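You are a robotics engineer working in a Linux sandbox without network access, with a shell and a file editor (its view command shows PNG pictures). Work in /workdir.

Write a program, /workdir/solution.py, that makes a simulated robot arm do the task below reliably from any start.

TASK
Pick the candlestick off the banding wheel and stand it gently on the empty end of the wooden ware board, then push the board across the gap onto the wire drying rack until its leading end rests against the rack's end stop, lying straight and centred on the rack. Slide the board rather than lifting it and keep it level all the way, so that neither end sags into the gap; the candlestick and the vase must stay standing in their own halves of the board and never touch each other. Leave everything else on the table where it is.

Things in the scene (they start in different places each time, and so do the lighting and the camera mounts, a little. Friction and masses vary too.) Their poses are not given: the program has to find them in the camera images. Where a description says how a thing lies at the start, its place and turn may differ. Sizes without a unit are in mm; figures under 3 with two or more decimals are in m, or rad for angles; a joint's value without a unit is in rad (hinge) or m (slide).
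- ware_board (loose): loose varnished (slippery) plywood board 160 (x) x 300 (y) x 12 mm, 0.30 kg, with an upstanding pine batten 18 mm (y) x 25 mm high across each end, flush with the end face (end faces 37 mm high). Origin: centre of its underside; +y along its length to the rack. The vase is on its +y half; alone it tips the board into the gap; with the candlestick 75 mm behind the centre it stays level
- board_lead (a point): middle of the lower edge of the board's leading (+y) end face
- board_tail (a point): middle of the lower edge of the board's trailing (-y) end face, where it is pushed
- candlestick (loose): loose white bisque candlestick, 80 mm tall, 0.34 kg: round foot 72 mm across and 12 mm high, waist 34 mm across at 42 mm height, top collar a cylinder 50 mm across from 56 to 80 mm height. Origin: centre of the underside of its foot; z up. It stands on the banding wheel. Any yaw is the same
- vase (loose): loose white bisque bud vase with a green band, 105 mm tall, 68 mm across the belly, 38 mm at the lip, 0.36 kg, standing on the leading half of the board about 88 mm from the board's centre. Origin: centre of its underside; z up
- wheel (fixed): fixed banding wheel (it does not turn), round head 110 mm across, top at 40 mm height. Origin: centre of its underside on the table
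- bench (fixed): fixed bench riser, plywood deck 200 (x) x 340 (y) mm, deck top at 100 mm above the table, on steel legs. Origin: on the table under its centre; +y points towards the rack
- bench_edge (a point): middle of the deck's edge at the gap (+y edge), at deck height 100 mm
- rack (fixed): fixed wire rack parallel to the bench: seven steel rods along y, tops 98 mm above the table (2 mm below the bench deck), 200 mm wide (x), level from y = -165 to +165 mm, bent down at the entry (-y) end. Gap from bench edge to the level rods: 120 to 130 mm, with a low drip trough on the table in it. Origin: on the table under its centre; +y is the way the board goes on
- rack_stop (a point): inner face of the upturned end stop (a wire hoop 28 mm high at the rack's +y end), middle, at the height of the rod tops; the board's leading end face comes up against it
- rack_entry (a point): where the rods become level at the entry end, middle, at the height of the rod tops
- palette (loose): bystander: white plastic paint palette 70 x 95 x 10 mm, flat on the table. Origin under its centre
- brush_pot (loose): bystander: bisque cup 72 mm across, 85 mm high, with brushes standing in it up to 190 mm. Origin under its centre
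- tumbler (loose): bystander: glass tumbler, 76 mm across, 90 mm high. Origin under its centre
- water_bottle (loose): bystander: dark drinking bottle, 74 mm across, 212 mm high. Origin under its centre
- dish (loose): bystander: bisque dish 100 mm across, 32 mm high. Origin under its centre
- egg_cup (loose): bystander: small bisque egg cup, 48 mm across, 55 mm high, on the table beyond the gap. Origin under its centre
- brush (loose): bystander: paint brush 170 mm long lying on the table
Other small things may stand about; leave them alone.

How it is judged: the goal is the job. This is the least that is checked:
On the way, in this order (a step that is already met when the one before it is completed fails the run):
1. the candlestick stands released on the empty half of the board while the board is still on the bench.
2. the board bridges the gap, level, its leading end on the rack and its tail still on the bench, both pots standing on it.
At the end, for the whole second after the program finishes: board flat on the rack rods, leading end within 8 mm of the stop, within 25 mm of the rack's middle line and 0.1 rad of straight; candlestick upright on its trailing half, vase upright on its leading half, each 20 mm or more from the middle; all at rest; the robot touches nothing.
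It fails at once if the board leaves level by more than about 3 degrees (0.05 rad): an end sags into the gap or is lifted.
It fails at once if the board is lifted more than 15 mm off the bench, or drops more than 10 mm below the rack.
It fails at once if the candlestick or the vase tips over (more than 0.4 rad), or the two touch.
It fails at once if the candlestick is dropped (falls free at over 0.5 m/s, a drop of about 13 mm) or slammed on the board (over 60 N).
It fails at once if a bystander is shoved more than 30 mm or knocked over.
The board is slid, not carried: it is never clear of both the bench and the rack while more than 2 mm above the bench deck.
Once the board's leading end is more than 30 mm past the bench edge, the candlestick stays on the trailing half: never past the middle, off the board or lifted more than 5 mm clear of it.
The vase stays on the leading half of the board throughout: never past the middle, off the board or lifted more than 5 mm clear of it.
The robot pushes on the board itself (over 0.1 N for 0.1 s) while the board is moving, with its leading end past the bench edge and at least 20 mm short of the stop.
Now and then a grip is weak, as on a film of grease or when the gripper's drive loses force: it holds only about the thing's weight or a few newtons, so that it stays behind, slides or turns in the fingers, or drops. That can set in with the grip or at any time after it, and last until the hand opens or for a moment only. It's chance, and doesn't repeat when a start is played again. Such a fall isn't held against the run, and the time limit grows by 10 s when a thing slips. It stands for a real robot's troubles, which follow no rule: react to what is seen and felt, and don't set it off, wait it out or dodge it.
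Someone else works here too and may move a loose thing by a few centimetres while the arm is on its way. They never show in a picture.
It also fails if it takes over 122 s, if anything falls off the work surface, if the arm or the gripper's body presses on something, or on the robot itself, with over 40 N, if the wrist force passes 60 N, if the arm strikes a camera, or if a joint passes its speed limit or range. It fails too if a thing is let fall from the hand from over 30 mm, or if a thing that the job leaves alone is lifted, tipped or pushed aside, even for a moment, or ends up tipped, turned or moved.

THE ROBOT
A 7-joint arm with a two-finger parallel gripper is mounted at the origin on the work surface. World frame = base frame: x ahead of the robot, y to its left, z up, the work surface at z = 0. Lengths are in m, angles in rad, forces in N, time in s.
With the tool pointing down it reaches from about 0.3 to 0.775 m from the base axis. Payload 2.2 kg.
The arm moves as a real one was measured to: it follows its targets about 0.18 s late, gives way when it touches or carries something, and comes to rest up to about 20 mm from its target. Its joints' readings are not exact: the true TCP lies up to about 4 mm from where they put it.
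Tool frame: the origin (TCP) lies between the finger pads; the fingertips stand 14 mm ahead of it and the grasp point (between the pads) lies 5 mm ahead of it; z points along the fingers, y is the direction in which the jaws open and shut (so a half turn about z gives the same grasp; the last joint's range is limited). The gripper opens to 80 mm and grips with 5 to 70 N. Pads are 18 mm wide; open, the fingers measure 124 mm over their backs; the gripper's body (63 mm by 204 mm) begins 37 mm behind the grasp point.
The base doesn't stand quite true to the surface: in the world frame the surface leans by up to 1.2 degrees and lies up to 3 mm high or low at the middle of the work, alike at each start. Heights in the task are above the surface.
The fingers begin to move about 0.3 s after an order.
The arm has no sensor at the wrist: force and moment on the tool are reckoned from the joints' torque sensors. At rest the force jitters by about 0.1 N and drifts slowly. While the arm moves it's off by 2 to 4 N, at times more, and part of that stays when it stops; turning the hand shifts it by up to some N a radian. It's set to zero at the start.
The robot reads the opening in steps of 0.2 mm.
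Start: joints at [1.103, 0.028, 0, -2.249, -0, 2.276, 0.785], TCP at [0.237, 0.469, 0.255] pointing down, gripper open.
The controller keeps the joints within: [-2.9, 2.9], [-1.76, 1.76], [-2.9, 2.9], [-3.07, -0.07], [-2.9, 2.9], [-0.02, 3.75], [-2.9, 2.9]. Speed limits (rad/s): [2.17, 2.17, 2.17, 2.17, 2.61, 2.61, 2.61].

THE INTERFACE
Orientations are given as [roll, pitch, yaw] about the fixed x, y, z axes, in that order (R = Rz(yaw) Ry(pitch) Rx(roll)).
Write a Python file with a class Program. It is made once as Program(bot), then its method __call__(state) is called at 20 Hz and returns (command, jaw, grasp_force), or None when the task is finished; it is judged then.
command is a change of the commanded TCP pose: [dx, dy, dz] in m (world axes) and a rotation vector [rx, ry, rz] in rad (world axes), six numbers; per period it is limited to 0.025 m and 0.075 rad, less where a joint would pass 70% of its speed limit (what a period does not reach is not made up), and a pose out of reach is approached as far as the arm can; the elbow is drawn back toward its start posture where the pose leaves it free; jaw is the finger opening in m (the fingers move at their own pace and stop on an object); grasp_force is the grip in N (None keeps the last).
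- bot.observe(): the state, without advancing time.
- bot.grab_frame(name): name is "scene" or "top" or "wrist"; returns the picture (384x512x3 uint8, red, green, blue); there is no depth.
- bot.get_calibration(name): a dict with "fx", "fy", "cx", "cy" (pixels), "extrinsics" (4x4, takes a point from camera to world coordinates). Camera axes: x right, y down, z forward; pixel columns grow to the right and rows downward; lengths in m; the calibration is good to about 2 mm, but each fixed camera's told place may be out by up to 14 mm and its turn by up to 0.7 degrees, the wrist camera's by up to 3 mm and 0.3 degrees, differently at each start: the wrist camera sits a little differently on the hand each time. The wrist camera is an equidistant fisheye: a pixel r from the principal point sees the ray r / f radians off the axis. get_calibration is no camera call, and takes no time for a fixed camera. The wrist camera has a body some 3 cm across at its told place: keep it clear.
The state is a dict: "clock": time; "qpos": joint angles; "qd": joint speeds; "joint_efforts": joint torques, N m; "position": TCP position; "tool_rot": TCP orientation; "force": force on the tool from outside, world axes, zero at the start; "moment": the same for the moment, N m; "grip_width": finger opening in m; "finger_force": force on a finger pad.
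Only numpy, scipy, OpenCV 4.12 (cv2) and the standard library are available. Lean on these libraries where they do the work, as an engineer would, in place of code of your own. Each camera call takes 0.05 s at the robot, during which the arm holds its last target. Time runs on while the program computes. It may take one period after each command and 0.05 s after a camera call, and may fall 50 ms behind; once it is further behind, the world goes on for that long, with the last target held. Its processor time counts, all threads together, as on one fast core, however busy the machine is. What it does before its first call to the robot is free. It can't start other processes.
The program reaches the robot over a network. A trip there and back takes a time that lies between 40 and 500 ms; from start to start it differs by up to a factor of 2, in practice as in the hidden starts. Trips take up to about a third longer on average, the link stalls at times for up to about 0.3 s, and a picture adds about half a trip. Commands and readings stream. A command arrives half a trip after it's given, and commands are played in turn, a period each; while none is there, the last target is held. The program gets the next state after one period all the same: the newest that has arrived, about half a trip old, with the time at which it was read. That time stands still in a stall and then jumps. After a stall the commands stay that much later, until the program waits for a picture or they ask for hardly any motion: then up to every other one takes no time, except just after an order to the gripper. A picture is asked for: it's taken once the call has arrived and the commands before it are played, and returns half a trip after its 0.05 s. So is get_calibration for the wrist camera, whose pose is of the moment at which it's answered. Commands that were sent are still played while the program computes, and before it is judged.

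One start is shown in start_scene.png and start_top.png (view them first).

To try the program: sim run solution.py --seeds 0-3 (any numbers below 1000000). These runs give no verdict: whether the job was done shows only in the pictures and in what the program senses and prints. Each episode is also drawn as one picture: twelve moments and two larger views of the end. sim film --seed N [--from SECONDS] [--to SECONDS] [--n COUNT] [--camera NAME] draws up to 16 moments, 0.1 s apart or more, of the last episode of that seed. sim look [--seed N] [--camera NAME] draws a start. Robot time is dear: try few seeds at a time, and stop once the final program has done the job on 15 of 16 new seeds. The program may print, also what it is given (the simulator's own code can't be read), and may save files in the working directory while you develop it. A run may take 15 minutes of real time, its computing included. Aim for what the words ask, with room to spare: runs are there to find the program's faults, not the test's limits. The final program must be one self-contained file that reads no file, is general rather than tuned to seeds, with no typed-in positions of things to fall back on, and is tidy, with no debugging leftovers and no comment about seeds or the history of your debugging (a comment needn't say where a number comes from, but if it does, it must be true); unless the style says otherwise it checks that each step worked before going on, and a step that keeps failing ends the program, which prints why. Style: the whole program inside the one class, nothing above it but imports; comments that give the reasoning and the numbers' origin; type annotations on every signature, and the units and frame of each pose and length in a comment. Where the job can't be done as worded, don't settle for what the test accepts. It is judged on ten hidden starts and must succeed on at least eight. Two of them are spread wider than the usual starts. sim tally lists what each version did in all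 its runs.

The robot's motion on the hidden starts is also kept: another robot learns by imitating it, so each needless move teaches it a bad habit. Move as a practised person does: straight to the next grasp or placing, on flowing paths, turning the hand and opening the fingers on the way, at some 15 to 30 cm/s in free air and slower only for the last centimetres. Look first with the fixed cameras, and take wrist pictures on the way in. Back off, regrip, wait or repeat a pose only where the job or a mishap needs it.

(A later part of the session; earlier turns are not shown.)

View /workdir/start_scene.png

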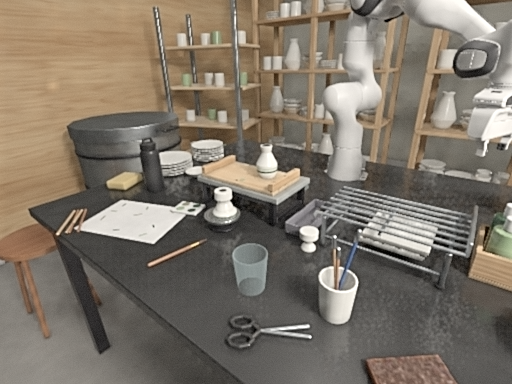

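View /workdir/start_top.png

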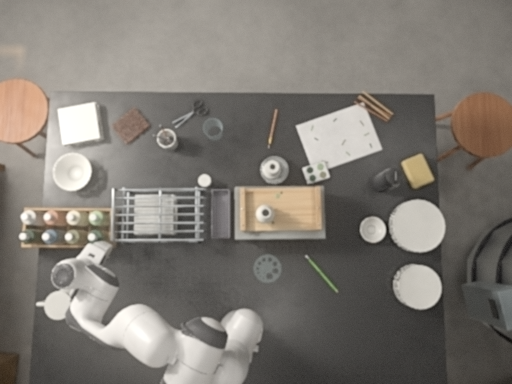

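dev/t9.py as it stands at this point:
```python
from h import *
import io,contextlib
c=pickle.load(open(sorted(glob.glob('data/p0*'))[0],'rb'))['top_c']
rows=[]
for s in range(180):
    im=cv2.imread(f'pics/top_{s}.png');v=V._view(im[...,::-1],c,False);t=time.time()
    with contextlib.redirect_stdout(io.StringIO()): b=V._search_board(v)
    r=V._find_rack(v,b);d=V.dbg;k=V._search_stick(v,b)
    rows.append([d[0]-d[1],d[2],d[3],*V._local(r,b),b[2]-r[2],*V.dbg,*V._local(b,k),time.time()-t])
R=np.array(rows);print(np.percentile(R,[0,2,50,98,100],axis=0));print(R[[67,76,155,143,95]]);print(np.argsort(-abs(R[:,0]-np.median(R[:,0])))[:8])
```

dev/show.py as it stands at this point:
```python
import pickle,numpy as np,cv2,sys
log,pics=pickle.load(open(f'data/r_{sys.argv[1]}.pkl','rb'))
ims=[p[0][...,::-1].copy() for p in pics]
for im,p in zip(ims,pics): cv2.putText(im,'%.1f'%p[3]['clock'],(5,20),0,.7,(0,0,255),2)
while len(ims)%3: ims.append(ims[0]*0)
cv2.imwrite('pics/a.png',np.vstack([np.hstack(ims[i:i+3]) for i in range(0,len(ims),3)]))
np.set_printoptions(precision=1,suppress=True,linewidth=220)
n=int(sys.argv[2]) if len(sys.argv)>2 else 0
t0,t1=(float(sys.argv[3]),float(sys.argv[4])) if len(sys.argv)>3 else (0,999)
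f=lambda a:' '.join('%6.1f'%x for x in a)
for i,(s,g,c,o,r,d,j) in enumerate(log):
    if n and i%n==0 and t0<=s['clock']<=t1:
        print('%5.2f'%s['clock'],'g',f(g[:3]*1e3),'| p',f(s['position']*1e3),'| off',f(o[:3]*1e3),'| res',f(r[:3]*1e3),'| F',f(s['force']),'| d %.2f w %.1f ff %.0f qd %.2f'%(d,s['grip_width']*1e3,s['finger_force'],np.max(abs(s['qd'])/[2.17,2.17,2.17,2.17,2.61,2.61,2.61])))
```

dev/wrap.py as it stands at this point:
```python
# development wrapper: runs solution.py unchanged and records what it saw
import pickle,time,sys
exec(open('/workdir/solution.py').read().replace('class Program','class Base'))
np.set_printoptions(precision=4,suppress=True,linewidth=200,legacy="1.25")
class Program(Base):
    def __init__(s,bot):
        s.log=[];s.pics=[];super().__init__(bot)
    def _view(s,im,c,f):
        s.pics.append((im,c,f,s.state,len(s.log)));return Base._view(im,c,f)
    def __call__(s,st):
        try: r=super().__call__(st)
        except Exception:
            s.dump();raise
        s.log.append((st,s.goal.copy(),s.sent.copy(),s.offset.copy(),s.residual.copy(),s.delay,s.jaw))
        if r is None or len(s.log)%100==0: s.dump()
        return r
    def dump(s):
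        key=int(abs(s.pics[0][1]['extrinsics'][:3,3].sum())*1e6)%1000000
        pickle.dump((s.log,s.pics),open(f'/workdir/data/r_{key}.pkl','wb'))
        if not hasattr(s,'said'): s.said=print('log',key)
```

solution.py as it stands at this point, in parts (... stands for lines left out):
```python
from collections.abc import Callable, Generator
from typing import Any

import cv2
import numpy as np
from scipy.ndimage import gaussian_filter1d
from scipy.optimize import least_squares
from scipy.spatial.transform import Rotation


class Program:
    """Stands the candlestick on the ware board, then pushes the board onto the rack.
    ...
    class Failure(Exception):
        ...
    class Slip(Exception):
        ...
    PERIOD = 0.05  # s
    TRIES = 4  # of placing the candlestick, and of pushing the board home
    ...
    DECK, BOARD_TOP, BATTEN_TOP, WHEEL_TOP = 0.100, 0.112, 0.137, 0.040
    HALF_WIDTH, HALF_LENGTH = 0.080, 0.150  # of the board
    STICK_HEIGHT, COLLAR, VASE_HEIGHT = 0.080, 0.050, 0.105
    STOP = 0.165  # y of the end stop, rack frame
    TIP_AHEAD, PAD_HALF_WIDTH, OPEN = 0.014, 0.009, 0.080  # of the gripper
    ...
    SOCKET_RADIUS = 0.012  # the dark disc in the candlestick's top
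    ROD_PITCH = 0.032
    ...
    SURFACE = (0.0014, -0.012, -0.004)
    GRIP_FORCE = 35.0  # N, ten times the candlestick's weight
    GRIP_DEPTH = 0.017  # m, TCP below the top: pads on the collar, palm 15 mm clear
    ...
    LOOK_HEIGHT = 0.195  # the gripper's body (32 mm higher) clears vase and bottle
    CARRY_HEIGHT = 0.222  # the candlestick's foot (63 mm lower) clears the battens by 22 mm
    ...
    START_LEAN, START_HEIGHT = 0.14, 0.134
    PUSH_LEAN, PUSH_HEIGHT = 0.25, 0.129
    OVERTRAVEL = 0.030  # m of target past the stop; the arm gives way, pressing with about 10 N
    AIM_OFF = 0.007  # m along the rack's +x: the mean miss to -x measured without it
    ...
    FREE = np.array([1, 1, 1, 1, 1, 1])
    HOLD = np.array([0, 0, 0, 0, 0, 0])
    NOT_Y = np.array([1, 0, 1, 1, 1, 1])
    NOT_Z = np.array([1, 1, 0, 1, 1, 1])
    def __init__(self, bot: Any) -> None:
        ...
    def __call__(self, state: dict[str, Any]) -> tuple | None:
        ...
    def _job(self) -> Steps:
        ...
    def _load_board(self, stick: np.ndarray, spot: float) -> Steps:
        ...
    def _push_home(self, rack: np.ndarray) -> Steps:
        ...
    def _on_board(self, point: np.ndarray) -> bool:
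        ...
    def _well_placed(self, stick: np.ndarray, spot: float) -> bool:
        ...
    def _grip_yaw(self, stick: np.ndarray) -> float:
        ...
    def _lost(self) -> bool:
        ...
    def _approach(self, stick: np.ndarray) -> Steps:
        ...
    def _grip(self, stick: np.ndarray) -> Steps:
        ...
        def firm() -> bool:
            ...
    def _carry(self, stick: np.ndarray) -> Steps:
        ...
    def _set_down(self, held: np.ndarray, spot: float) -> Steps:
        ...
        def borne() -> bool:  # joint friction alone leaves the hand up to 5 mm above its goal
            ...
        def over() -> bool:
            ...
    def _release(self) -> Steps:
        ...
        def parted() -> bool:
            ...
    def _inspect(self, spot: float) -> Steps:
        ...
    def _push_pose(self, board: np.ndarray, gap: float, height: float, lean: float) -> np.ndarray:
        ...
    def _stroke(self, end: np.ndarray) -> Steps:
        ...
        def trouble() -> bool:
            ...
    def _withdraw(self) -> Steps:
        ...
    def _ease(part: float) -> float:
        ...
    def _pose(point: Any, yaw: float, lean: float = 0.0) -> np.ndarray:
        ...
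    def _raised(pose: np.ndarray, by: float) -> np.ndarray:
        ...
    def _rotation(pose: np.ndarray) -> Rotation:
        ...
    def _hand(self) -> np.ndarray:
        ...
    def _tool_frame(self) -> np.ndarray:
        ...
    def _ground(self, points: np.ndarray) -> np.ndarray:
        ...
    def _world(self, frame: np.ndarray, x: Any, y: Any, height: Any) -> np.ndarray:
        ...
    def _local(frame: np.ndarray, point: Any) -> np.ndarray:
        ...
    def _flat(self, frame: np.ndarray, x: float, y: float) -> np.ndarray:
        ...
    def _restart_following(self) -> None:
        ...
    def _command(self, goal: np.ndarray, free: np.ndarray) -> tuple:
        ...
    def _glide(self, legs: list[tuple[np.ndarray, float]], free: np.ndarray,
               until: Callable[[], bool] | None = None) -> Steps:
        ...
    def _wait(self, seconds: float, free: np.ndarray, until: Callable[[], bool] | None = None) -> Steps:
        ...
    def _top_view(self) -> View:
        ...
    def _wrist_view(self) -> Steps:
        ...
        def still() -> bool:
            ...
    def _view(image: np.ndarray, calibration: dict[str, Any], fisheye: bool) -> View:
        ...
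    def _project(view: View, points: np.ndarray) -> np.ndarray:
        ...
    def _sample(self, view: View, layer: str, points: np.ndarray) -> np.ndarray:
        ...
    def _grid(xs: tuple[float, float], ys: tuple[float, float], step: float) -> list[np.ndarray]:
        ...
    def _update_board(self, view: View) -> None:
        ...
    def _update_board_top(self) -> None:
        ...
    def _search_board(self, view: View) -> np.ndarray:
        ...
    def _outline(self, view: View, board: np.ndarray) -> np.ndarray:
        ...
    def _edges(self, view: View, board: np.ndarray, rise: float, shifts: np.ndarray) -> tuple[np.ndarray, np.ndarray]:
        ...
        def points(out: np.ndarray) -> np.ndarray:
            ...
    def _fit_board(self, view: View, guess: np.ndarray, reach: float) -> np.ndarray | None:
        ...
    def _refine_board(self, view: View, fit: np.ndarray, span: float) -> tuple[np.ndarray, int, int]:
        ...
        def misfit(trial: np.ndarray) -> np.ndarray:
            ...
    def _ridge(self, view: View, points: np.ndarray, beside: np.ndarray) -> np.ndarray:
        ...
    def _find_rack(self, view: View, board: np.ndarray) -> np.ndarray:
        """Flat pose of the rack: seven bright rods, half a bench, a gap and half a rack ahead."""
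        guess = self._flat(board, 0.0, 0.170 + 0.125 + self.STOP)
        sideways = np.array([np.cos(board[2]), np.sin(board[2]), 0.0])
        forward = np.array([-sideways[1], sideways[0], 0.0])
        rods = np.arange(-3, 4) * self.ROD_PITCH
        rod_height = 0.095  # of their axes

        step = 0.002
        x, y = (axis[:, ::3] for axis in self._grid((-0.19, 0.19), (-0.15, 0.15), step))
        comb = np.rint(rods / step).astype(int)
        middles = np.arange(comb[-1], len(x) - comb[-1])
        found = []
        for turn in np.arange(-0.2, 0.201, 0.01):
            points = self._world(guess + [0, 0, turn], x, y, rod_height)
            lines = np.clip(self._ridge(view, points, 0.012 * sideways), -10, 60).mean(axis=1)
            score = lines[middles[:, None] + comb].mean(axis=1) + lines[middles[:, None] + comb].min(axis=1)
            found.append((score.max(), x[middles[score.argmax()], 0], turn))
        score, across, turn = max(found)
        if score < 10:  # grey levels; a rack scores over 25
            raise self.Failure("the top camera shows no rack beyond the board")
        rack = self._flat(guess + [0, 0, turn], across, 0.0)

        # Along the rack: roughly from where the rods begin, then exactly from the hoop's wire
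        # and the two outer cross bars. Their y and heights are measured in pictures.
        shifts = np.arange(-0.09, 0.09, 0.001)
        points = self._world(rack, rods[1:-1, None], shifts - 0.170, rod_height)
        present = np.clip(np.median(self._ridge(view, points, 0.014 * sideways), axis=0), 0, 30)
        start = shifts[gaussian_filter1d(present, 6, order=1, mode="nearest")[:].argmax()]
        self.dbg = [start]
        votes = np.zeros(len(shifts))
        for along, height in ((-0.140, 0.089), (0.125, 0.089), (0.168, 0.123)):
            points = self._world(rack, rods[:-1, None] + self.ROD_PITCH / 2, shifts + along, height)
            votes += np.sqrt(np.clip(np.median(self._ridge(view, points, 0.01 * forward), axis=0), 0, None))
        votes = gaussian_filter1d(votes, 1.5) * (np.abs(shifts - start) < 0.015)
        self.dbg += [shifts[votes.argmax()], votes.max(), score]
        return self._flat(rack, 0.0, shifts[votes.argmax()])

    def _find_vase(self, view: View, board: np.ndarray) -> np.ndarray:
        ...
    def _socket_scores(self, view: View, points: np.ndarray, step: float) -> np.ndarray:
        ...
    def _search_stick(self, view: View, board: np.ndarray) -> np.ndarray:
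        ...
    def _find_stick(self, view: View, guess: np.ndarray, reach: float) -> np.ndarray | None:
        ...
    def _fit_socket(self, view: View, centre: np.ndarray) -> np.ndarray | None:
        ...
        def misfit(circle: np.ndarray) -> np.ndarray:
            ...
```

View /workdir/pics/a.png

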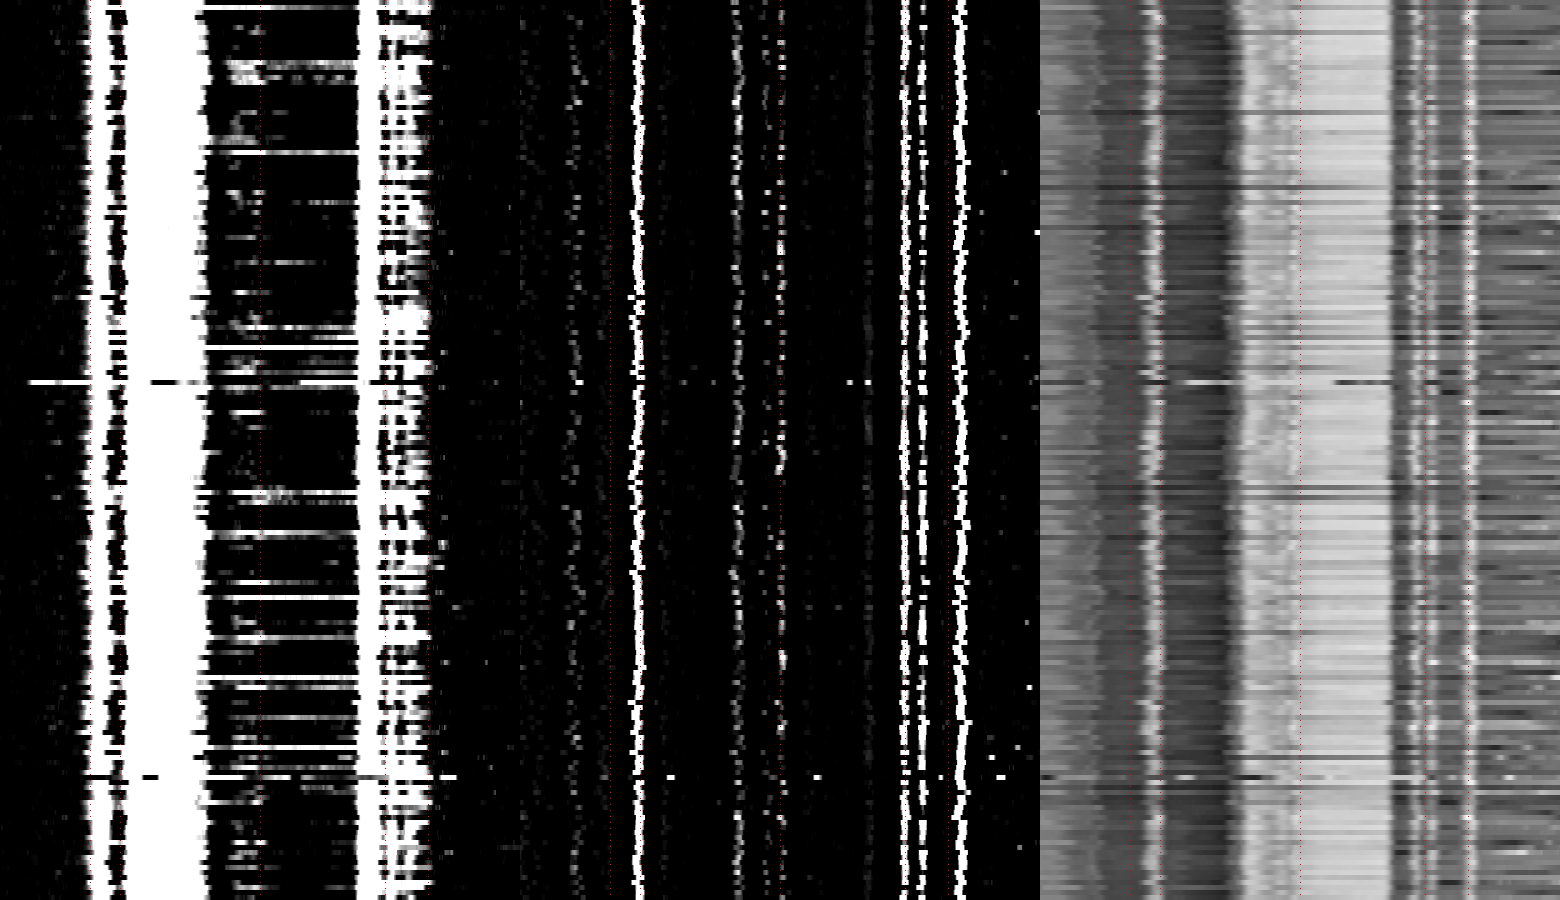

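```bash
cd /workdir; python3 - <<'E'
s=open('solution.py').read()
a=s.index('        points = self._world(rack, rods[1:-1');b=s.index('        self.dbg = [start]')
s=s[:a]+'''        points = self._world(rack, rods[1:-1, None], np.arange(-0.32, 0.0, 0.001), rod_height)
        present = np.clip(np.median(self._ridge(view, points, 0.014 * sideways), axis=0), 0, 20)
        begins = np.repeat([-1 / 60, 1 / 80], [60, 80])  # 60 mm without rods, then 80 mm with
        start = shifts[np.correlate(present, begins)[:len(shifts)].argmax()]
'''+s[b:]
s=s.replace("((-0.140, 0.089), (0.125, 0.089), (0.168, 0.123))","((-0.143, 0.089), (0.125, 0.089), (0.169, 0.123))")
s=s.replace('''        # Along the rack: roughly from where the rods begin, then exactly from the hoop's wire
        # and the two outer cross bars. Their y and heights are measured in pictures.''','''        # Along the rack: roughly from where the rods show (y = -0.17), then exactly from the two
        # outer cross bars and the hoop's wire, whose y were measured in pictures.''')
open('solution.py','w').write(s)
E
python3 dev/t9.py
```

```text
[[-0.013   1.6407 25.7169 -0.0224 -0.486  -0.07    0.4131  0.036   0.132  -0.012   0.1285]
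 [-0.011  13.3793 29.6371 -0.0178 -0.4791 -0.06    0.4233  0.0586  0.1511  0.0011  0.1307]
 [-0.004  19.9864 43.7846  0.0002 -0.4639 -0.      0.4685  0.1621  0.1815  0.0788  0.1473]
 [ 0.     27.0559 91.9639  0.0195 -0.4479  0.07    0.5063  0.2634  0.204   0.1581  0.1654]
 [ 0.014  30.0356 99.7661  0.0262 -0.4428  0.07    0.5137  0.2818  0.2145  0.1755  0.1903]]
[[-0.005  14.5409 67.9818  0.0092 -0.4559  0.02    0.482   0.0515  0.168   0.0345  0.1508]
 [-0.007  15.5782 66.3499  0.001  -0.4704 -0.05    0.4631  0.0979  0.189   0.1515  0.1596]
 [-0.007  14.5943 64.4173 -0.0052 -0.4769 -0.02    0.4524  0.1488  0.189   0.1665  0.1583]
 [-0.01   16.1885 60.2541 -0.009  -0.4694  0.05    0.4693  0.2136  0.183   0.0675  0.1443]
 [-0.006  13.3126 41.6908 -0.0036 -0.4666  0.04    0.431   0.2442  0.1845  0.003   0.1432]]
[ 19 146  59   8 108 114  87  45]
```

```bash
cd /workdir; cat >> dev/t9.py <<'E'
for s in np.argsort(R[:,1])[:4]:
    print(s,R[s,:6])
    im=cv2.imread(f'pics/top_{s}.png');v=V._view(im[...,::-1],c,False)
    if R[s,1]>10: continue
    b=V._search_board(v);r=V._find_rack(v,b);sd=np.array([np.cos(r[2]),np.sin(r[2]),0])
    print(np.median(V._ridge(v,V._world(r,np.arange(-2,3)[:,None]*.032,np.arange(-.26,0,.005),.095),.014*sd),axis=0).astype(int))
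E
python3 dev/t9.py | tail -9
```

```text
 [-0.006  13.3126 41.6908 -0.0036 -0.4666  0.04    0.431   0.2442  0.1845  0.003   0.1369]]
[ 19 146  59   8 108 114  87  45]
19 [ 0.014   1.6407 33.2027  0.0032 -0.4819  0.02  ]
DBG fit 98 98
[ -1  -1  -2  -1  -1  -2   2  -1  -2  -1  -2  -1  -2   2  21  38  39   0 -24 -37 -24  29  47  48  47  54  63  69  68  61  68  73  81  74  56  41  34  -8 -30 -35 -37 -14  -3 -10 -20 -28 -15 -23 -36
 -31 -30 -24]
116 [-0.006  11.5627 75.8412  0.0142 -0.4568 -0.03  ]
69 [-0.005  12.0422 99.7661  0.011  -0.4574  0.05  ]
95 [-0.006  13.3126 41.6908 -0.0036 -0.4666  0.04  ]
```

```bash
cd /workdir; python3 - <<'E'
s=open('solution.py').read()
s=s.replace("from scipy.ndimage import gaussian_filter1d","from scipy.ndimage import gaussian_filter1d, grey_closing")
s=s.replace("np.arange(-0.32, 0.0, 0.001)","np.arange(-0.324, 0.0, 0.001)")
s=s.replace("        begins = np.repeat","        present = grey_closing(present, size=31)  # bridge the 20 mm that a cross bar masks\n        begins = np.repeat")
s=s.replace("(y = -0.17)","(y = -0.174)")
open('solution.py','w').write(s)
E
python3 dev/t9.py; sim run dev/wrap.py --seeds 14,53,26,18,19,8 2>&1 | grep -v "DBG fit"
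```

```text
[[-0.009   3.5232 25.7169 -0.0224 -0.486  -0.07    0.4131  0.036   0.132  -0.012   0.0939]
 [-0.0064  9.3014 29.6371 -0.0178 -0.4788 -0.06    0.4233  0.0586  0.1511  0.0011  0.0959]
 [ 0.     19.9685 43.7846  0.0002 -0.4636 -0.      0.4685  0.1621  0.1815  0.0788  0.1059]
 [ 0.0054 26.6488 91.9639  0.0195 -0.4343  0.07    0.5063  0.2634  0.204   0.1581  0.1116]
 [ 0.014  30.0356 99.7661  0.0262 -0.42    0.07    0.5137  0.2818  0.2145  0.1755  0.1127]]
[[-0.001  14.5409 67.9818  0.0092 -0.4559  0.02    0.482   0.0515  0.168   0.0345  0.1093]
 [-0.003  15.5782 66.3499  0.001  -0.4704 -0.05    0.4631  0.0979  0.189   0.1515  0.1054]
 [-0.003  14.5943 64.4173 -0.0052 -0.4769 -0.02    0.4524  0.1488  0.189   0.1665  0.1106]
 [-0.006  16.1885 60.2541 -0.009  -0.4694  0.05    0.4693  0.2136  0.183   0.0675  0.1056]
 [-0.002  13.3126 41.6908 -0.0036 -0.4666  0.04    0.431   0.2442  0.1845  0.003   0.1064]]
[137 146  59   8 114  87 108  45]
88 [ 0.004   3.5232 34.2778  0.0048 -0.4309 -0.02  ]
DBG fit 98 98
[ -1  -5  -1  -3 -12  -6  -1  -1   0   0   0   0   0   1   0   0   0   3   9   9  -1   0   0   0   7  19  49  55  34 -18 -36 -41   4  54  71  80  84  84  88  90  90  86  89 100 111  72  67  38  -4
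 -41 -46 -37]
8 [ 0.007   4.6317 42.4271 -0.0146 -0.436  -0.01  ]
DBG fit 98 98
[ -3  -3  -4  -4  -2  -6  -4  -1  -1  -1  -3  -3  -1   0   0  -1   0   0   6   3   0   0   0   9  31  56  77  82  62  14 -22 -21  55  88  93  92  93  93  93  95  94  96  95 102 117  89  44  42  24
   0 -10   0]
137 [ 0.014   8.1411 81.5675  0.01   -0.42   -0.    ]
DBG fit 98 98
[ -1   0  -3  -2  -4  -4   0  -3  -2   0  -1   0  -1  -1  -1   0  -3  -1   0   0   9  -2  -1  -2  -4   3  60  93  99  85  44  21  41  89 105 104 105 104 102  96 101 112 120 132 143 154 128 113  83
  42   9   2]
59 [ 0.008   8.8629 25.7169 -0.0162 -0.4319 -0.07  ]
DBG fit 98 98
[  2  -3  -3  -4   0   0  -1  -3  -1  -1  -1  -1  -1  -1   0   0  -2  -2   4   5   3   2   0  10  35  68  74  53  -2 -32 -45 -29  57  79  72  63  66  71  76  71  62  60  61  72  68  41  13   6 -11
 -34 -36 -30]
seed 14: stopped at 0.70 s: the program stopped with an error, or used up its computing time (0.7 s)
  peaks (forces smoothed over 0.04 s; joint_speed as a share of its limit): {'wrist_N': 0.08, 'joint_speed': 0.0}
  printed:
    Traceback (most recent call last):
      File "/workdir/dev/wrap.py", line 14, in __call__
        s.log.append((st,s.goal.copy(),s.sent.copy(),s.offset.copy(),s.residual.copy(),s.delay,s.jaw))
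                                       ^^^^^^
    AttributeError: 'Program' object has no attribute 'sent'
seed 53: stopped at 0.92 s: the program stopped with an error, or used up its computing time (0.92 s)
  peaks (forces smoothed over 0.04 s; joint_speed as a share of its limit): {'wrist_N': 0.08, 'joint_speed': 0.0}
  printed:
    Traceback (most recent call last):
      File "/workdir/dev/wrap.py", line 14, in __call__
        s.log.append((st,s.goal.copy(),s.sent.copy(),s.offset.copy(),s.residual.copy(),s.delay,s.jaw))
                                       ^^^^^^
    AttributeError: 'Program' object has no attribute 'sent'
seed 26: stopped at 0.60 s: the program stopped with an error, or used up its computing time (0.6 s)
  peaks (forces smoothed over 0.04 s; joint_speed as a share of its limit): {'wrist_N': 0.08, 'joint_speed': 0.0}
  printed:
    Traceback (most recent call last):
      File "/workdir/dev/wrap.py", line 14, in __call__
        s.log.append((st,s.goal.copy(),s.sent.copy(),s.offset.copy(),s.residual.copy(),s.delay,s.jaw))
                                       ^^^^^^
    AttributeError: 'Program' object has no attribute 'sent'
seed 18: stopped at 1.20 s: the program stopped with an error, or used up its computing time (1.2 s)
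  peaks (forces smoothed over 0.04 s; joint_speed as a share of its limit): {'wrist_N': 0.08, 'joint_speed': 0.0}
  printed:
    Traceback (most recent call last):
      File "/workdir/dev/wrap.py", line 14, in __call__
        s.log.append((st,s.goal.copy(),s.sent.copy(),s.offset.copy(),s.residual.copy(),s.delay,s.jaw))
                                       ^^^^^^
    AttributeError: 'Program' object has no attribute 'sent'
seed 19: stopped at 1.05 s: the program stopped with an error, or used up its computing time (1.05 s)
  peaks (forces smoothed over 0.04 s; joint_speed as a share of its limit): {'wrist_N': 0.08, 'joint_speed': 0.0}
  printed:
    Traceback (most recent call last):
      File "/workdir/dev/wrap.py", line 14, in __call__
        s.log.append((st,s.goal.copy(),s.sent.copy(),s.offset.copy(),s.residual.copy(),s.delay,s.jaw))
                                       ^^^^^^
    AttributeError: 'Program' object has no attribute 'sent'
seed 8: stopped at 0.77 s: the program stopped with an error, or used up its computing time (0.77 s)
  peaks (forces smoothed over 0.04 s; joint_speed as a share of its limit): {'wrist_N': 0.08, 'joint_speed': 0.0}
  printed:
    Traceback (most recent call last):
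      File "/workdir/dev/wrap.py", line 14, in __call__
        s.log.append((st,s.goal.copy(),s.sent.copy(),s.offset.copy(),s.residual.copy(),s.delay,s.jaw))
                                       ^^^^^^
    AttributeError: 'Program' object has no attribute 'sent'
6 run
```

```bash
cd /workdir; sed -i 's/axis=0), 0, 20)/axis=0), 12, 30)/' solution.py; sed -i 's/s.sent.copy(),s.offset.copy(),s.residual.copy()/s.targets[-1].copy(),s.offset.copy(),s._hand()-s.goal/' dev/wrap.py; python3 dev/t9.py
```

```text
[[-0.005  11.5627 25.7169 -0.0224 -0.486  -0.07    0.4131  0.036   0.132  -0.012   0.0954]
 [-0.003  13.466  29.6371 -0.0178 -0.4788 -0.06    0.4233  0.0586  0.1511  0.0011  0.0988]
 [ 0.002  19.9938 43.7846  0.0002 -0.4639 -0.      0.4685  0.1621  0.1815  0.0788  0.108 ]
 [ 0.006  27.0559 91.9639  0.0195 -0.4479  0.07    0.5063  0.2634  0.204   0.1581  0.1296]
 [ 0.007  30.0356 99.7661  0.0262 -0.4428  0.07    0.5137  0.2818  0.2145  0.1755  0.1336]]
[[ 0.001  14.5409 67.9818  0.0092 -0.4559  0.02    0.482   0.0515  0.168   0.0345  0.1078]
 [-0.001  15.5782 66.3499  0.001  -0.4704 -0.05    0.4631  0.0979  0.189   0.1515  0.1017]
 [ 0.     14.5943 64.4173 -0.0052 -0.4769 -0.02    0.4524  0.1488  0.189   0.1665  0.1119]
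 [-0.003  16.1885 60.2541 -0.009  -0.4694  0.05    0.4693  0.2136  0.183   0.0675  0.1109]
 [-0.001  13.3126 41.6908 -0.0036 -0.4666  0.04    0.431   0.2442  0.1845  0.003   0.1127]]
[ 59 146 114  48 102 117 143   8]
116 [ 0.     11.5627 75.8412  0.0142 -0.4568 -0.03  ]
69 [ 0.002  12.0422 99.7661  0.011  -0.4574  0.05  ]
95 [-0.001  13.3126 41.6908 -0.0036 -0.4666  0.04  ]
177 [ 0.002  13.4275 64.9767 -0.012  -0.46   -0.    ]
```

```bash
cd /workdir; sim run dev/wrap.py --seeds 14,53,26,18,19 2>&1 | grep -v "DBG fit"
```

```text
seed 14: ran (26.72 s, 0.15 s of it while the program computed)
  peaks (forces smoothed over 0.04 s; joint_speed as a share of its limit): {'wrist_N': 10.84, 'joint_speed': 0.52}
  printed:
    log 76677
    DBG grip [-0.0001 -0.0002  0.0044  0.0038  0.002   0.0185] [ 0.6493 -0.1213  0.12  ]
    DBG held [0.     0.     0.0126] [-0.0001 -0.0002  0.0128]
    DBG down [-0.0045  0.0037  0.0014  0.0017  0.0084  0.0028] 0.5035529813272499
    DBG top [0.0015 0.0009 0.0048]
    DBG placed [-0.0025 -0.062 ] -0.06552941176470588 0.19228091384488466 [ 0.0005 -0.0192 -0.0379]
    DBG end [ 0.4477  0.0402  0.1316 -0.0104 -0.2367  1.6723] [  1.1037 -10.6015  -1.0326] [-0.0008  0.0244 -0.0008  0.0104 -0.0133 -0.0038]
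    DBG top [-0.0119 -0.0056  0.0036]
    Done: the board is at the stop, 9 mm off the middle.
seed 53: ran (34.03 s, 0.22 s of it while the program computed)
  peaks (forces smoothed over 0.04 s; joint_speed as a share of its limit): {'wrist_N': 11.71, 'joint_speed': 0.49}
  printed:
    log 44454
    DBG grip [ 0.0018 -0.0008  0.0041  0.0015  0.0033  0.0071] [ 0.6817 -0.1973  0.1201]
    The candlestick stayed behind; looking for it again.
    DBG grip [-0.0002 -0.0009  0.0013 -0.0051  0.003  -0.0004] [ 0.683 -0.2    0.12 ]
    DBG held [0.     0.     0.0157] [-0.0011 -0.0003  0.0137]
    DBG down [-0.0046  0.0028  0.0011 -0.0008  0.0046  0.0004] 0.5946646887493929
    DBG top [0.0009 0.0007 0.0015]
    DBG placed [-0.0028 -0.0792] -0.083 0.1901981213198763 [ 0.0002  0.0056 -0.0381]
    DBG end [ 0.4512  0.0645  0.1317 -0.0157 -0.2338  1.6967] [  2.1315 -14.3638   1.0331] [-0.0045  0.0248 -0.001   0.0157 -0.0162 -0.0067]
    DBG top [-0.0088 -0.0069  0.0034]
    Done: the board is at the stop, 3 mm off the middle.
seed 26: ran (26.3 s, 0.16 s of it while the program computed)
  peaks (forces smoothed over 0.04 s; joint_speed as a share of its limit): {'wrist_N': 9.19, 'joint_speed': 0.5}
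  printed:
    log 89177
    DBG grip [-0.0006 -0.0004  0.0037  0.0024  0.0034  0.0176] [ 0.7104 -0.0942  0.1194]
    DBG held [0.     0.     0.0133] [-0.0014 -0.0001  0.0136]
    DBG down [-0.0053  0.0017  0.0015  0.0054  0.0102  0.0034] 0.4881704013440799
    DBG top [ 0.0003 -0.0002  0.0031]
    DBG placed [-0.0038 -0.0635] -0.065 0.19075716382290248 [ 0.0205 -0.0157 -0.0246]
    DBG end [ 0.5255  0.0577  0.1292 -0.0061 -0.2425  1.6044] [ 0.8854 -9.4709 -2.7495] [-0.0012  0.0225  0.0006  0.0061 -0.0075 -0.0023]
    DBG top [-0.0037 -0.0083  0.0002]
    Done: the board is at the stop, 3 mm off the middle.
seed 18: ran (28.91 s, 0.14 s of it while the program computed)
  peaks (forces smoothed over 0.04 s; joint_speed as a share of its limit): {'wrist_N': 8.66, 'joint_speed': 0.51}
  printed:
    log 42521
    DBG grip [ 0.0031  0.0006  0.0028  0.0094  0.0012 -0.0029] [ 0.5712 -0.1352  0.121 ]
    DBG held [0.     0.     0.0142] [-0.0013 -0.0032  0.0158]
    DBG down [-0.0049  0.0025  0.0017 -0.009   0.0023  0.0104] 0.6936718091519052
    DBG top [ 0.001  -0.0005  0.0012]
    DBG placed [-0.0026 -0.0631] -0.065 0.19441374069892142 [-0.0046 -0.0171 -0.0271]
    DBG end [ 0.4507  0.116   0.1336 -0.005  -0.2486  1.3867] [-4.219  -8.6966  2.9483] [ 0.0051  0.02   -0.0032  0.005  -0.0014 -0.0018]
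    DBG top [-0.0075 -0.0072  0.0117]
    Done: the board is at the stop, 1 mm off the middle.
seed 19: ran (29.42 s, 0.21 s of it while the program computed)
  peaks (forces smoothed over 0.04 s; joint_speed as a share of its limit): {'wrist_N': 9.44, 'joint_speed': 0.48}
  printed:
    log 71519
    DBG grip [ 0.0026 -0.0011  0.0031  0.0014  0.0034  0.0165] [ 0.6557 -0.194   0.1201]
    DBG held [0.     0.     0.0139] [-0.0031 -0.0032  0.0135]
    DBG down [-0.004   0.0023  0.0012 -0.0054  0.0056  0.0023] 0.6969898782162088
    DBG top [0.0006 0.0004 0.0016]
    DBG placed [-0.0029 -0.0819] -0.083 0.19138811345954337 [-0.0139 -0.0226 -0.0384]
    DBG end [ 0.5272  0.1323  0.1325 -0.0093 -0.2453  1.3795] [-2.3017 -6.6231  1.5595] [ 0.0045  0.0209 -0.0031  0.0093 -0.0047 -0.0047]
    DBG top [-0.0107 -0.0052  0.0081]
    Done: the board is at the stop, 5 mm off the middle.
seed 14 drawn, picture: /workdir/pics/film_23_14.png
seed 18 drawn, picture: /workdir/pics/film_23_18.png
seed 19 drawn, picture: /workdir/pics/film_23_19.png
seed 26 drawn, picture: /workdir/pics/film_23_26.png
seed 53 drawn, picture: /workdir/pics/film_23_53.png
5 run
```

```bash
cd /workdir; python3 dev/show.py 76677 4 13 19 | cut -c1-150; sim film --seed 14 --from 14 --to 19 --n 12 --camera wrist;  sim film --seed 14 --from 15.5 --to 18 --n 4 --camera scene
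```

View /workdir/pics/film_23_14.png

```text
13.45 g  500.8 -336.1  173.1 | p  496.4 -333.3  183.7 | off   -1.1    2.3    0.0 | res   -4.4    2.9   10.6 | F    1.1    1.9   -0.6 | d 0.50 w 51.8 f
13.65 g  497.1 -336.8  184.8 | p  496.5 -334.4  184.0 | off   -0.0   -0.2    0.0 | res   -0.6    2.4   -0.8 | F    0.1    1.8   -0.5 | d 0.50 w 70.6 f
13.84 g  499.6 -355.3  190.4 | p  496.4 -334.6  184.0 | off   -0.1   -0.5    0.1 | res   -3.3   20.7   -6.4 | F    0.4    1.8   -0.7 | d 0.50 w 79.7 f
14.03 g  503.5 -383.2  198.8 | p  496.2 -334.9  184.0 | off   -0.2   -0.6    0.1 | res   -7.3   48.4  -14.9 | F    0.8    1.9   -0.8 | d 0.50 w 79.9 f
14.23 g  506.8 -406.2  205.8 | p  496.2 -339.2  185.7 | off   -0.6   -0.5   -0.1 | res  -10.6   67.0  -20.1 | F   -0.2    3.9   -2.0 | d 0.50 w 79.9 f
14.45 g  507.7 -413.3  207.9 | p  497.3 -359.7  194.4 | off   -1.1   -0.4    0.1 | res  -10.4   53.5  -13.5 | F    1.2    2.5   -2.4 | d 0.52 w 79.9 f
14.66 g  507.8 -413.4  208.0 | p  498.9 -390.4  204.4 | off   -1.5   -0.4    0.3 | res   -8.9   23.0   -3.6 | F    0.8    1.2   -1.1 | d 0.52 w 79.9 f
14.82 g  507.8 -413.4  208.0 | p  501.5 -408.5  207.9 | off   -1.5   -0.4    0.3 | res   -6.3    4.9   -0.1 | F    0.0    0.4   -1.2 | d 0.52 w 79.9 f
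15.51 g  508.2 -417.4  203.8 | p  507.9 -415.6  206.0 | off    0.0    0.0    0.0 | res   -0.3    1.8    2.2 | F   -0.5   -0.3   -0.1 | d 0.52 w 79.9 f
15.72 g  510.2 -427.5  192.4 | p  507.9 -415.6  206.0 | off    0.0    0.0    0.1 | res   -2.4   11.9   13.6 | F   -0.6   -0.4   -0.1 | d 0.52 w 79.9 f
15.91 g  512.1 -436.5  174.3 | p  507.9 -415.7  205.8 | off    0.1    0.0    0.2 | res   -4.2   20.9   31.6 | F   -0.8   -0.1   -0.1 | d 0.52 w 79.9 f
16.07 g  512.4 -437.9  156.1 | p  508.8 -417.6  203.2 | off    0.2    0.0    0.2 | res   -3.6   20.3   47.1 | F   -0.5    1.3    0.3 | d 0.52 w 79.9 f
16.32 g  512.4 -437.7  143.7 | p  509.5 -429.7  185.9 | off    0.1    0.0    0.2 | res   -2.9    8.0   42.3 | F    0.6   -0.5    0.2 | d 0.52 w 79.9 f
16.49 g  512.1 -435.1  137.8 | p  509.7 -435.0  172.8 | off   -0.5    0.0    0.1 | res   -2.4    0.1   35.0 | F    0.2   -1.0   -0.1 | d 0.52 w 79.9 f
16.72 g  511.5 -429.4  137.0 | p  510.2 -434.8  163.5 | off   -1.0    0.0    0.4 | res   -1.4   -5.4   26.5 | F    1.2    0.1    0.8 | d 0.52 w 79.9 f
16.90 g  510.5 -420.8  136.8 | p  510.2 -434.5  150.9 | off   -1.4    0.0    1.1 | res   -0.2  -13.7   14.1 | F    1.2   -1.4    1.4 | d 0.52 w 79.9 f
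17.07 g  508.5 -406.0  136.3 | p  511.1 -434.3  141.3 | off   -1.5    0.0    1.7 | res    2.6  -28.3    5.1 | F    1.2    0.3    0.9 | d 0.52 w 79.9 f
17.28 g  505.6 -384.1  135.1 | p  513.8 -432.5  138.4 | off   -0.9    0.0    1.7 | res    8.2  -48.4    3.4 | F   -0.4    0.6    0.6 | d 0.52 w 79.9 f
17.51 g  502.5 -360.4  133.6 | p  517.3 -428.4  136.4 | off    0.8    0.0    1.7 | res   14.8  -68.0    2.8 | F    0.2    0.1    1.7 | d 0.52 w 79.9 f
17.69 g  499.5 -336.6  132.4 | p  518.6 -423.1  133.1 | off    2.9    0.0    0.8 | res   19.1  -86.4    0.7 | F    0.9   -3.3    2.1 | d 0.52 w 79.9 f
17.88 g  496.4 -312.8  131.8 | p  517.0 -409.0  132.6 | off    4.8    0.0    0.2 | res   20.5  -96.1    0.8 | F   -0.5   -3.6    0.1 | d 0.52 w 79.9 f
18.12 g  493.4 -289.0  131.6 | p  512.9 -381.5  131.7 | off    6.3    0.0    0.0 | res   19.5  -92.5    0.0 | F    2.2   -4.1   -0.4 | d 0.52 w 79.9 f
18.23 g  490.4 -265.2  131.6 | p  510.2 -367.3  131.3 | off    7.5    0.0   -0.1 | res   19.8 -102.0   -0.3 | F    1.1   -3.7    0.5 | d 0.52 w 79.9 f
18.52 g  487.4 -241.4  131.5 | p  503.1 -333.6  130.7 | off    8.6    0.0   -0.3 | res   15.7  -92.2   -0.8 | F    1.8   -3.1   -0.2 | d 0.52 w 79.9 f
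18.72 g  484.4 -217.6  131.5 | p  498.6 -309.8  130.4 | off    9.4    0.0   -0.6 | res   14.2  -92.2   -1.0 | F    2.0   -3.7    0.3 | d 0.52 w 79.9 f
18.91 g  481.4 -193.8  131.4 | p  494.6 -286.2  130.2 | off   10.1    0.0   -0.9 | res   13.2  -92.4   -1.2 | F    1.1   -3.0   -0.0 | d 0.52 w 79.9 f
picture: /workdir/pics/part_0_14.png
picture: /workdir/pics/part_1_14.png
```

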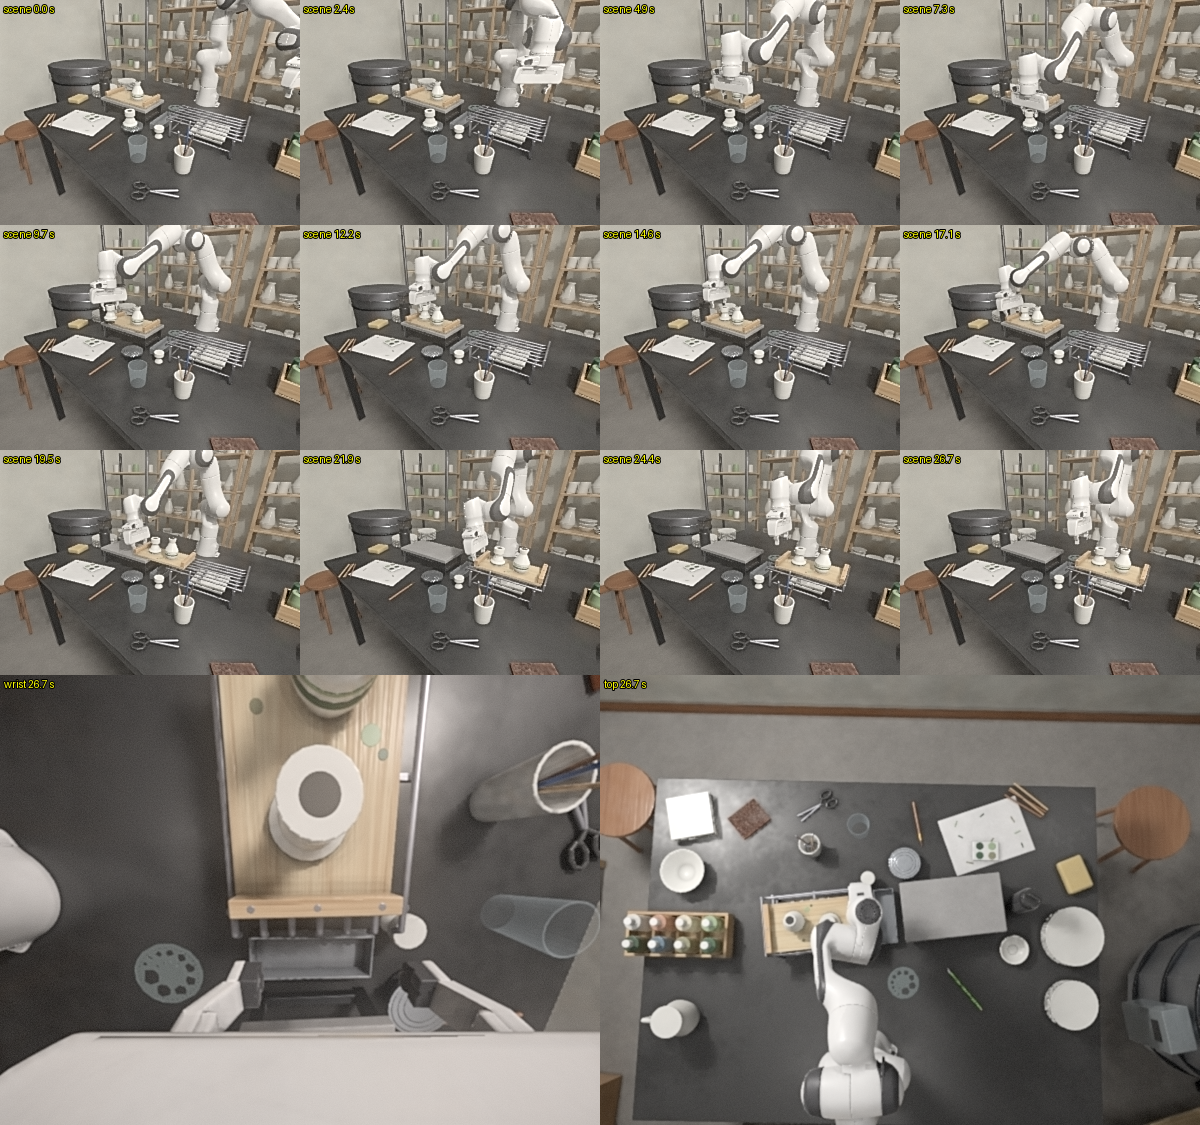

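```bash
cd /workdir; cat > dev/diff.py <<'E'
import pickle,numpy as np,cv2,sys
out=[]
for k in sys.argv[1:]:
    log,pics=pickle.load(open(f'data/r_{k}.pkl','rb'));t=[p[0] for p in pics if not p[2]]
    a,b=[cv2.GaussianBlur(x.astype(np.float32),(0,0),.7) for x in(t[0],t[-1])]
    d=np.clip(128+4*(b-a),0,255).astype(np.uint8)[80:290,100:450,::-1]
    out.append(cv2.resize(d,None,fx=1.6,fy=1.6))
while len(out)%3: out.append(out[0]*0)
cv2.imwrite('pics/a.png',np.vstack([np.hstack(out[i:i+3]) for i in range(0,len(out),3)]))
E
python3 dev/diff.py 76677 44454 89177 42521 71519
```

View /workdir/pics/a.png

View /workdir/pics/part_0_14.png

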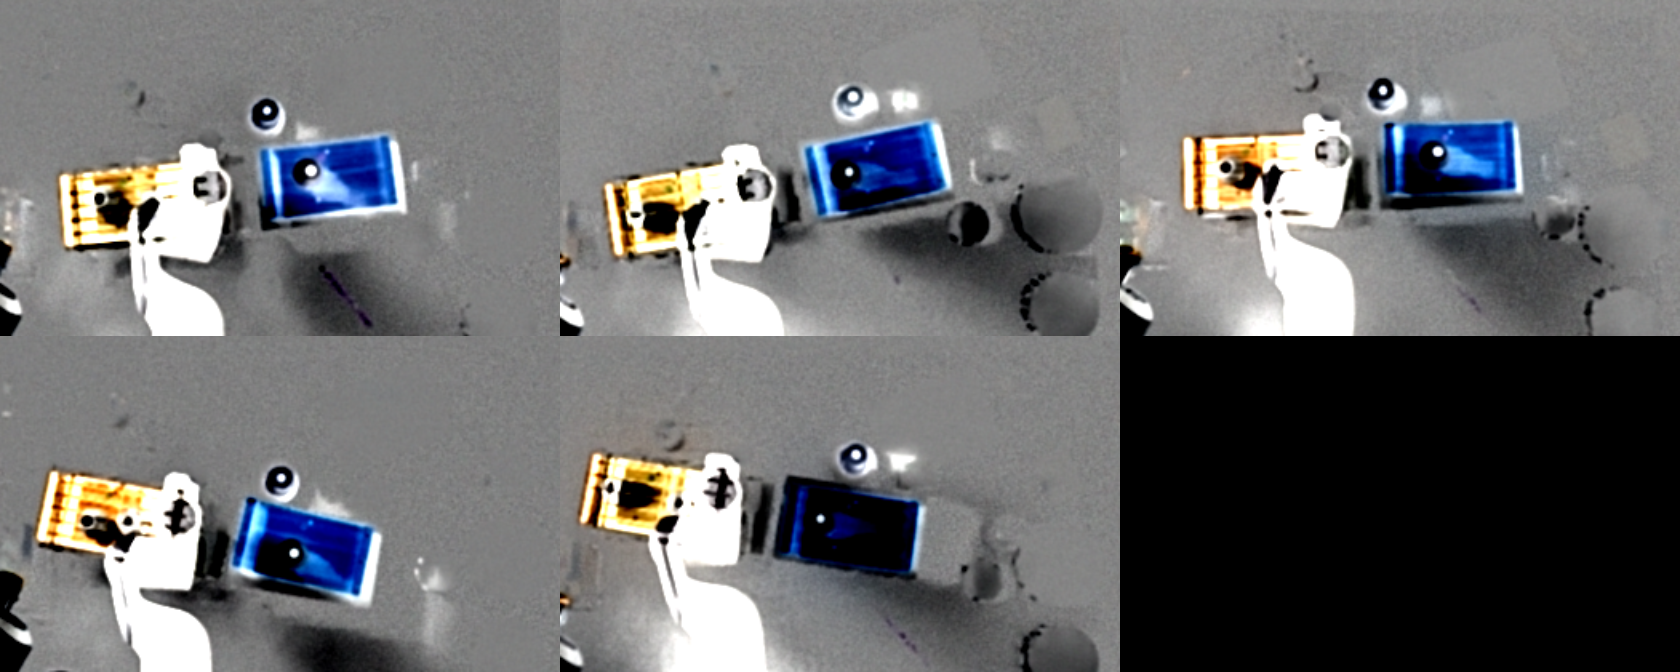

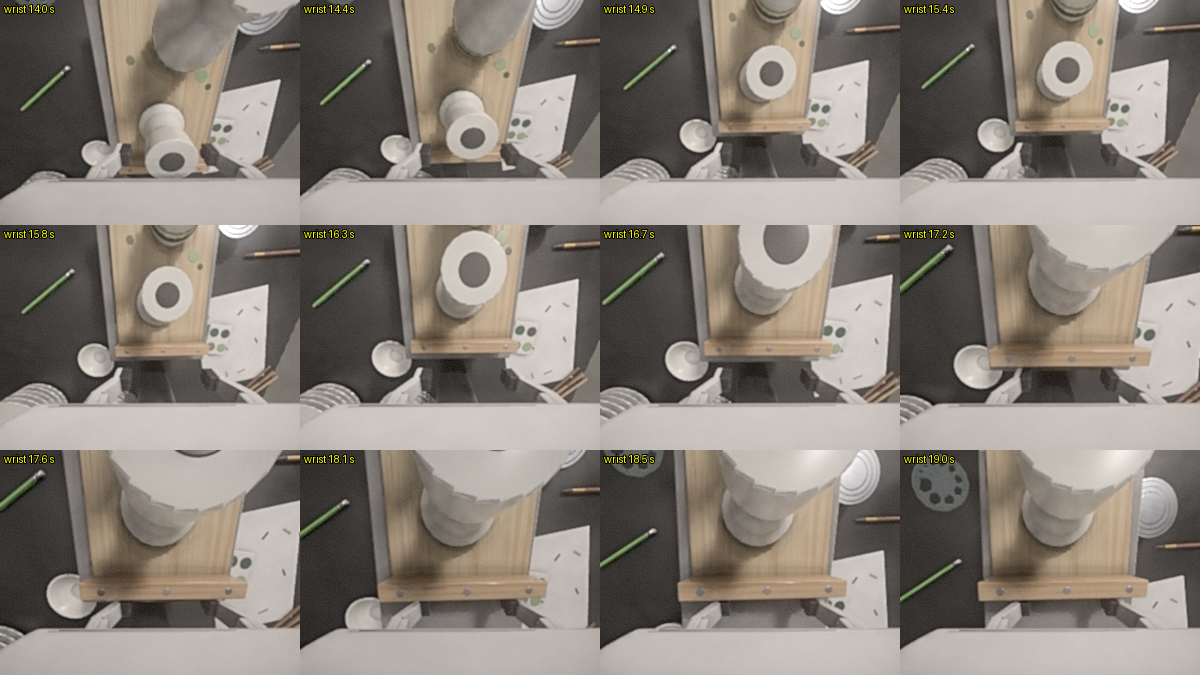

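```bash
cd /workdir; for m in A B C; do cat > dev/drop$m.py <<E
exec(open('/workdir/dev/wrap.py').read().replace('class Program(Base)','class W(Base)'))
MODE='$m'
class Program(W):
    phase=0;n=0
    def _carry(s,stick):
        if s.phase==0: s.phase=1
        return (yield from super()._carry(stick))
    def _find_rack(s,v,b):
        r=super()._find_rack(v,b)
        if MODE=='B': s.board=s.board+[.025,.025,.06]; s.board_top=s.board.copy()
        return r
    def _command(s,g,f):
        c,j,F=super()._command(g,f)
        if s.phase==1:
            x,y=s._local(s.board,g)
            if {'A':g[2]>.125,'B':x<.06,'C':g[2]>.21 and y<.0}[MODE]: s.phase=2
        if s.phase==2:
            s.n+=1;j=.058
            if s.n>7: s.phase=3
        return c,j,F
E
done; sim run dev/dropA.py --seeds 20 | grep -v "DBG fit"; sim run dev/dropB.py --seeds 21| grep -v "DBG fit"; sim run dev/dropC.py --seeds 22| grep -v "DBG fit"
```

```text
seed 20: ran (42.17 s, 0.19 s of it while the program computed)
  peaks (forces smoothed over 0.04 s; joint_speed as a share of its limit): {'wrist_N': 13.84, 'joint_speed': 0.52}
  printed:
    log 102761
    DBG grip [ 0.0006 -0.0012  0.0035  0.001   0.0042  0.0126] [ 0.661  -0.1238  0.12  ]
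    The candlestick slipped out; looking for it again.
    DBG grip [-0.      0.0004  0.0028  0.0046  0.0006 -0.0012] [ 0.6732 -0.1325  0.1201]
    DBG held [0.     0.     0.0142] [-0.0009  0.0002  0.0149]
    DBG down [-0.0034  0.0035  0.0018  0.0006  0.0089  0.0041] 0.6980565839081844
    DBG top [ 0.0009  0.0023 -0.0034]
    DBG placed [-0.0024 -0.0814] -0.083 0.1927474557095085 [ 0.0021  0.0089 -0.0317]
    DBG end [ 0.4745 -0.4003  0.1421  0.0188 -0.1563  1.5895] [-3.342  -0.9572  2.8811] [ 0.002  -0.0024 -0.0026 -0.0188  0.0163  0.0001]
    DBG top [0.0014 0.0051 0.0034]
    The board is 483 mm short of the stop; pushing again.
    DBG end [ 0.4738  0.0893  0.1316 -0.0108 -0.2379  1.5506] [ -4.5964 -14.9795   3.5408] [-0.0003  0.0262 -0.0014  0.0108 -0.0121 -0.0023]
    DBG top [-0.0032 -0.0031 -0.0007]
    Done: the board is at the stop, 3 mm off the middle.
seed 20 drawn, picture: /workdir/pics/film_24_20.png
1 run
seed 21: ran (15.28 s, 0.17 s of it while the program computed)
  peaks (forces smoothed over 0.04 s; joint_speed as a share of its limit): {'wrist_N': 4.32, 'joint_speed': 0.5}
  printed:
    log 86393
    DBG grip [ 0.0022 -0.001   0.0017  0.0027  0.0041  0.017 ] [ 0.6065 -0.1536  0.1205]
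    DBG held [0.     0.     0.0153] None
    The candlestick slipped out; looking for it again.
    Stopped: the wrist camera shows no standing candlestick.
seed 21 drawn, picture: /workdir/pics/film_25_21.png
1 run
seed 22: ran (15.68 s, 0.17 s of it while the program computed)
  peaks (forces smoothed over 0.04 s; joint_speed as a share of its limit): {'wrist_N': 4.75, 'joint_speed': 0.49}
  printed:
    log 5026
    DBG grip [ 0.002  -0.001   0.0026  0.0024  0.0027  0.017 ] [ 0.6723 -0.1953  0.1201]
    The candlestick slipped out; looking for it again.
    Stopped: the wrist camera shows no standing candlestick.
seed 22 drawn, picture: /workdir/pics/film_26_22.png
1 run
```

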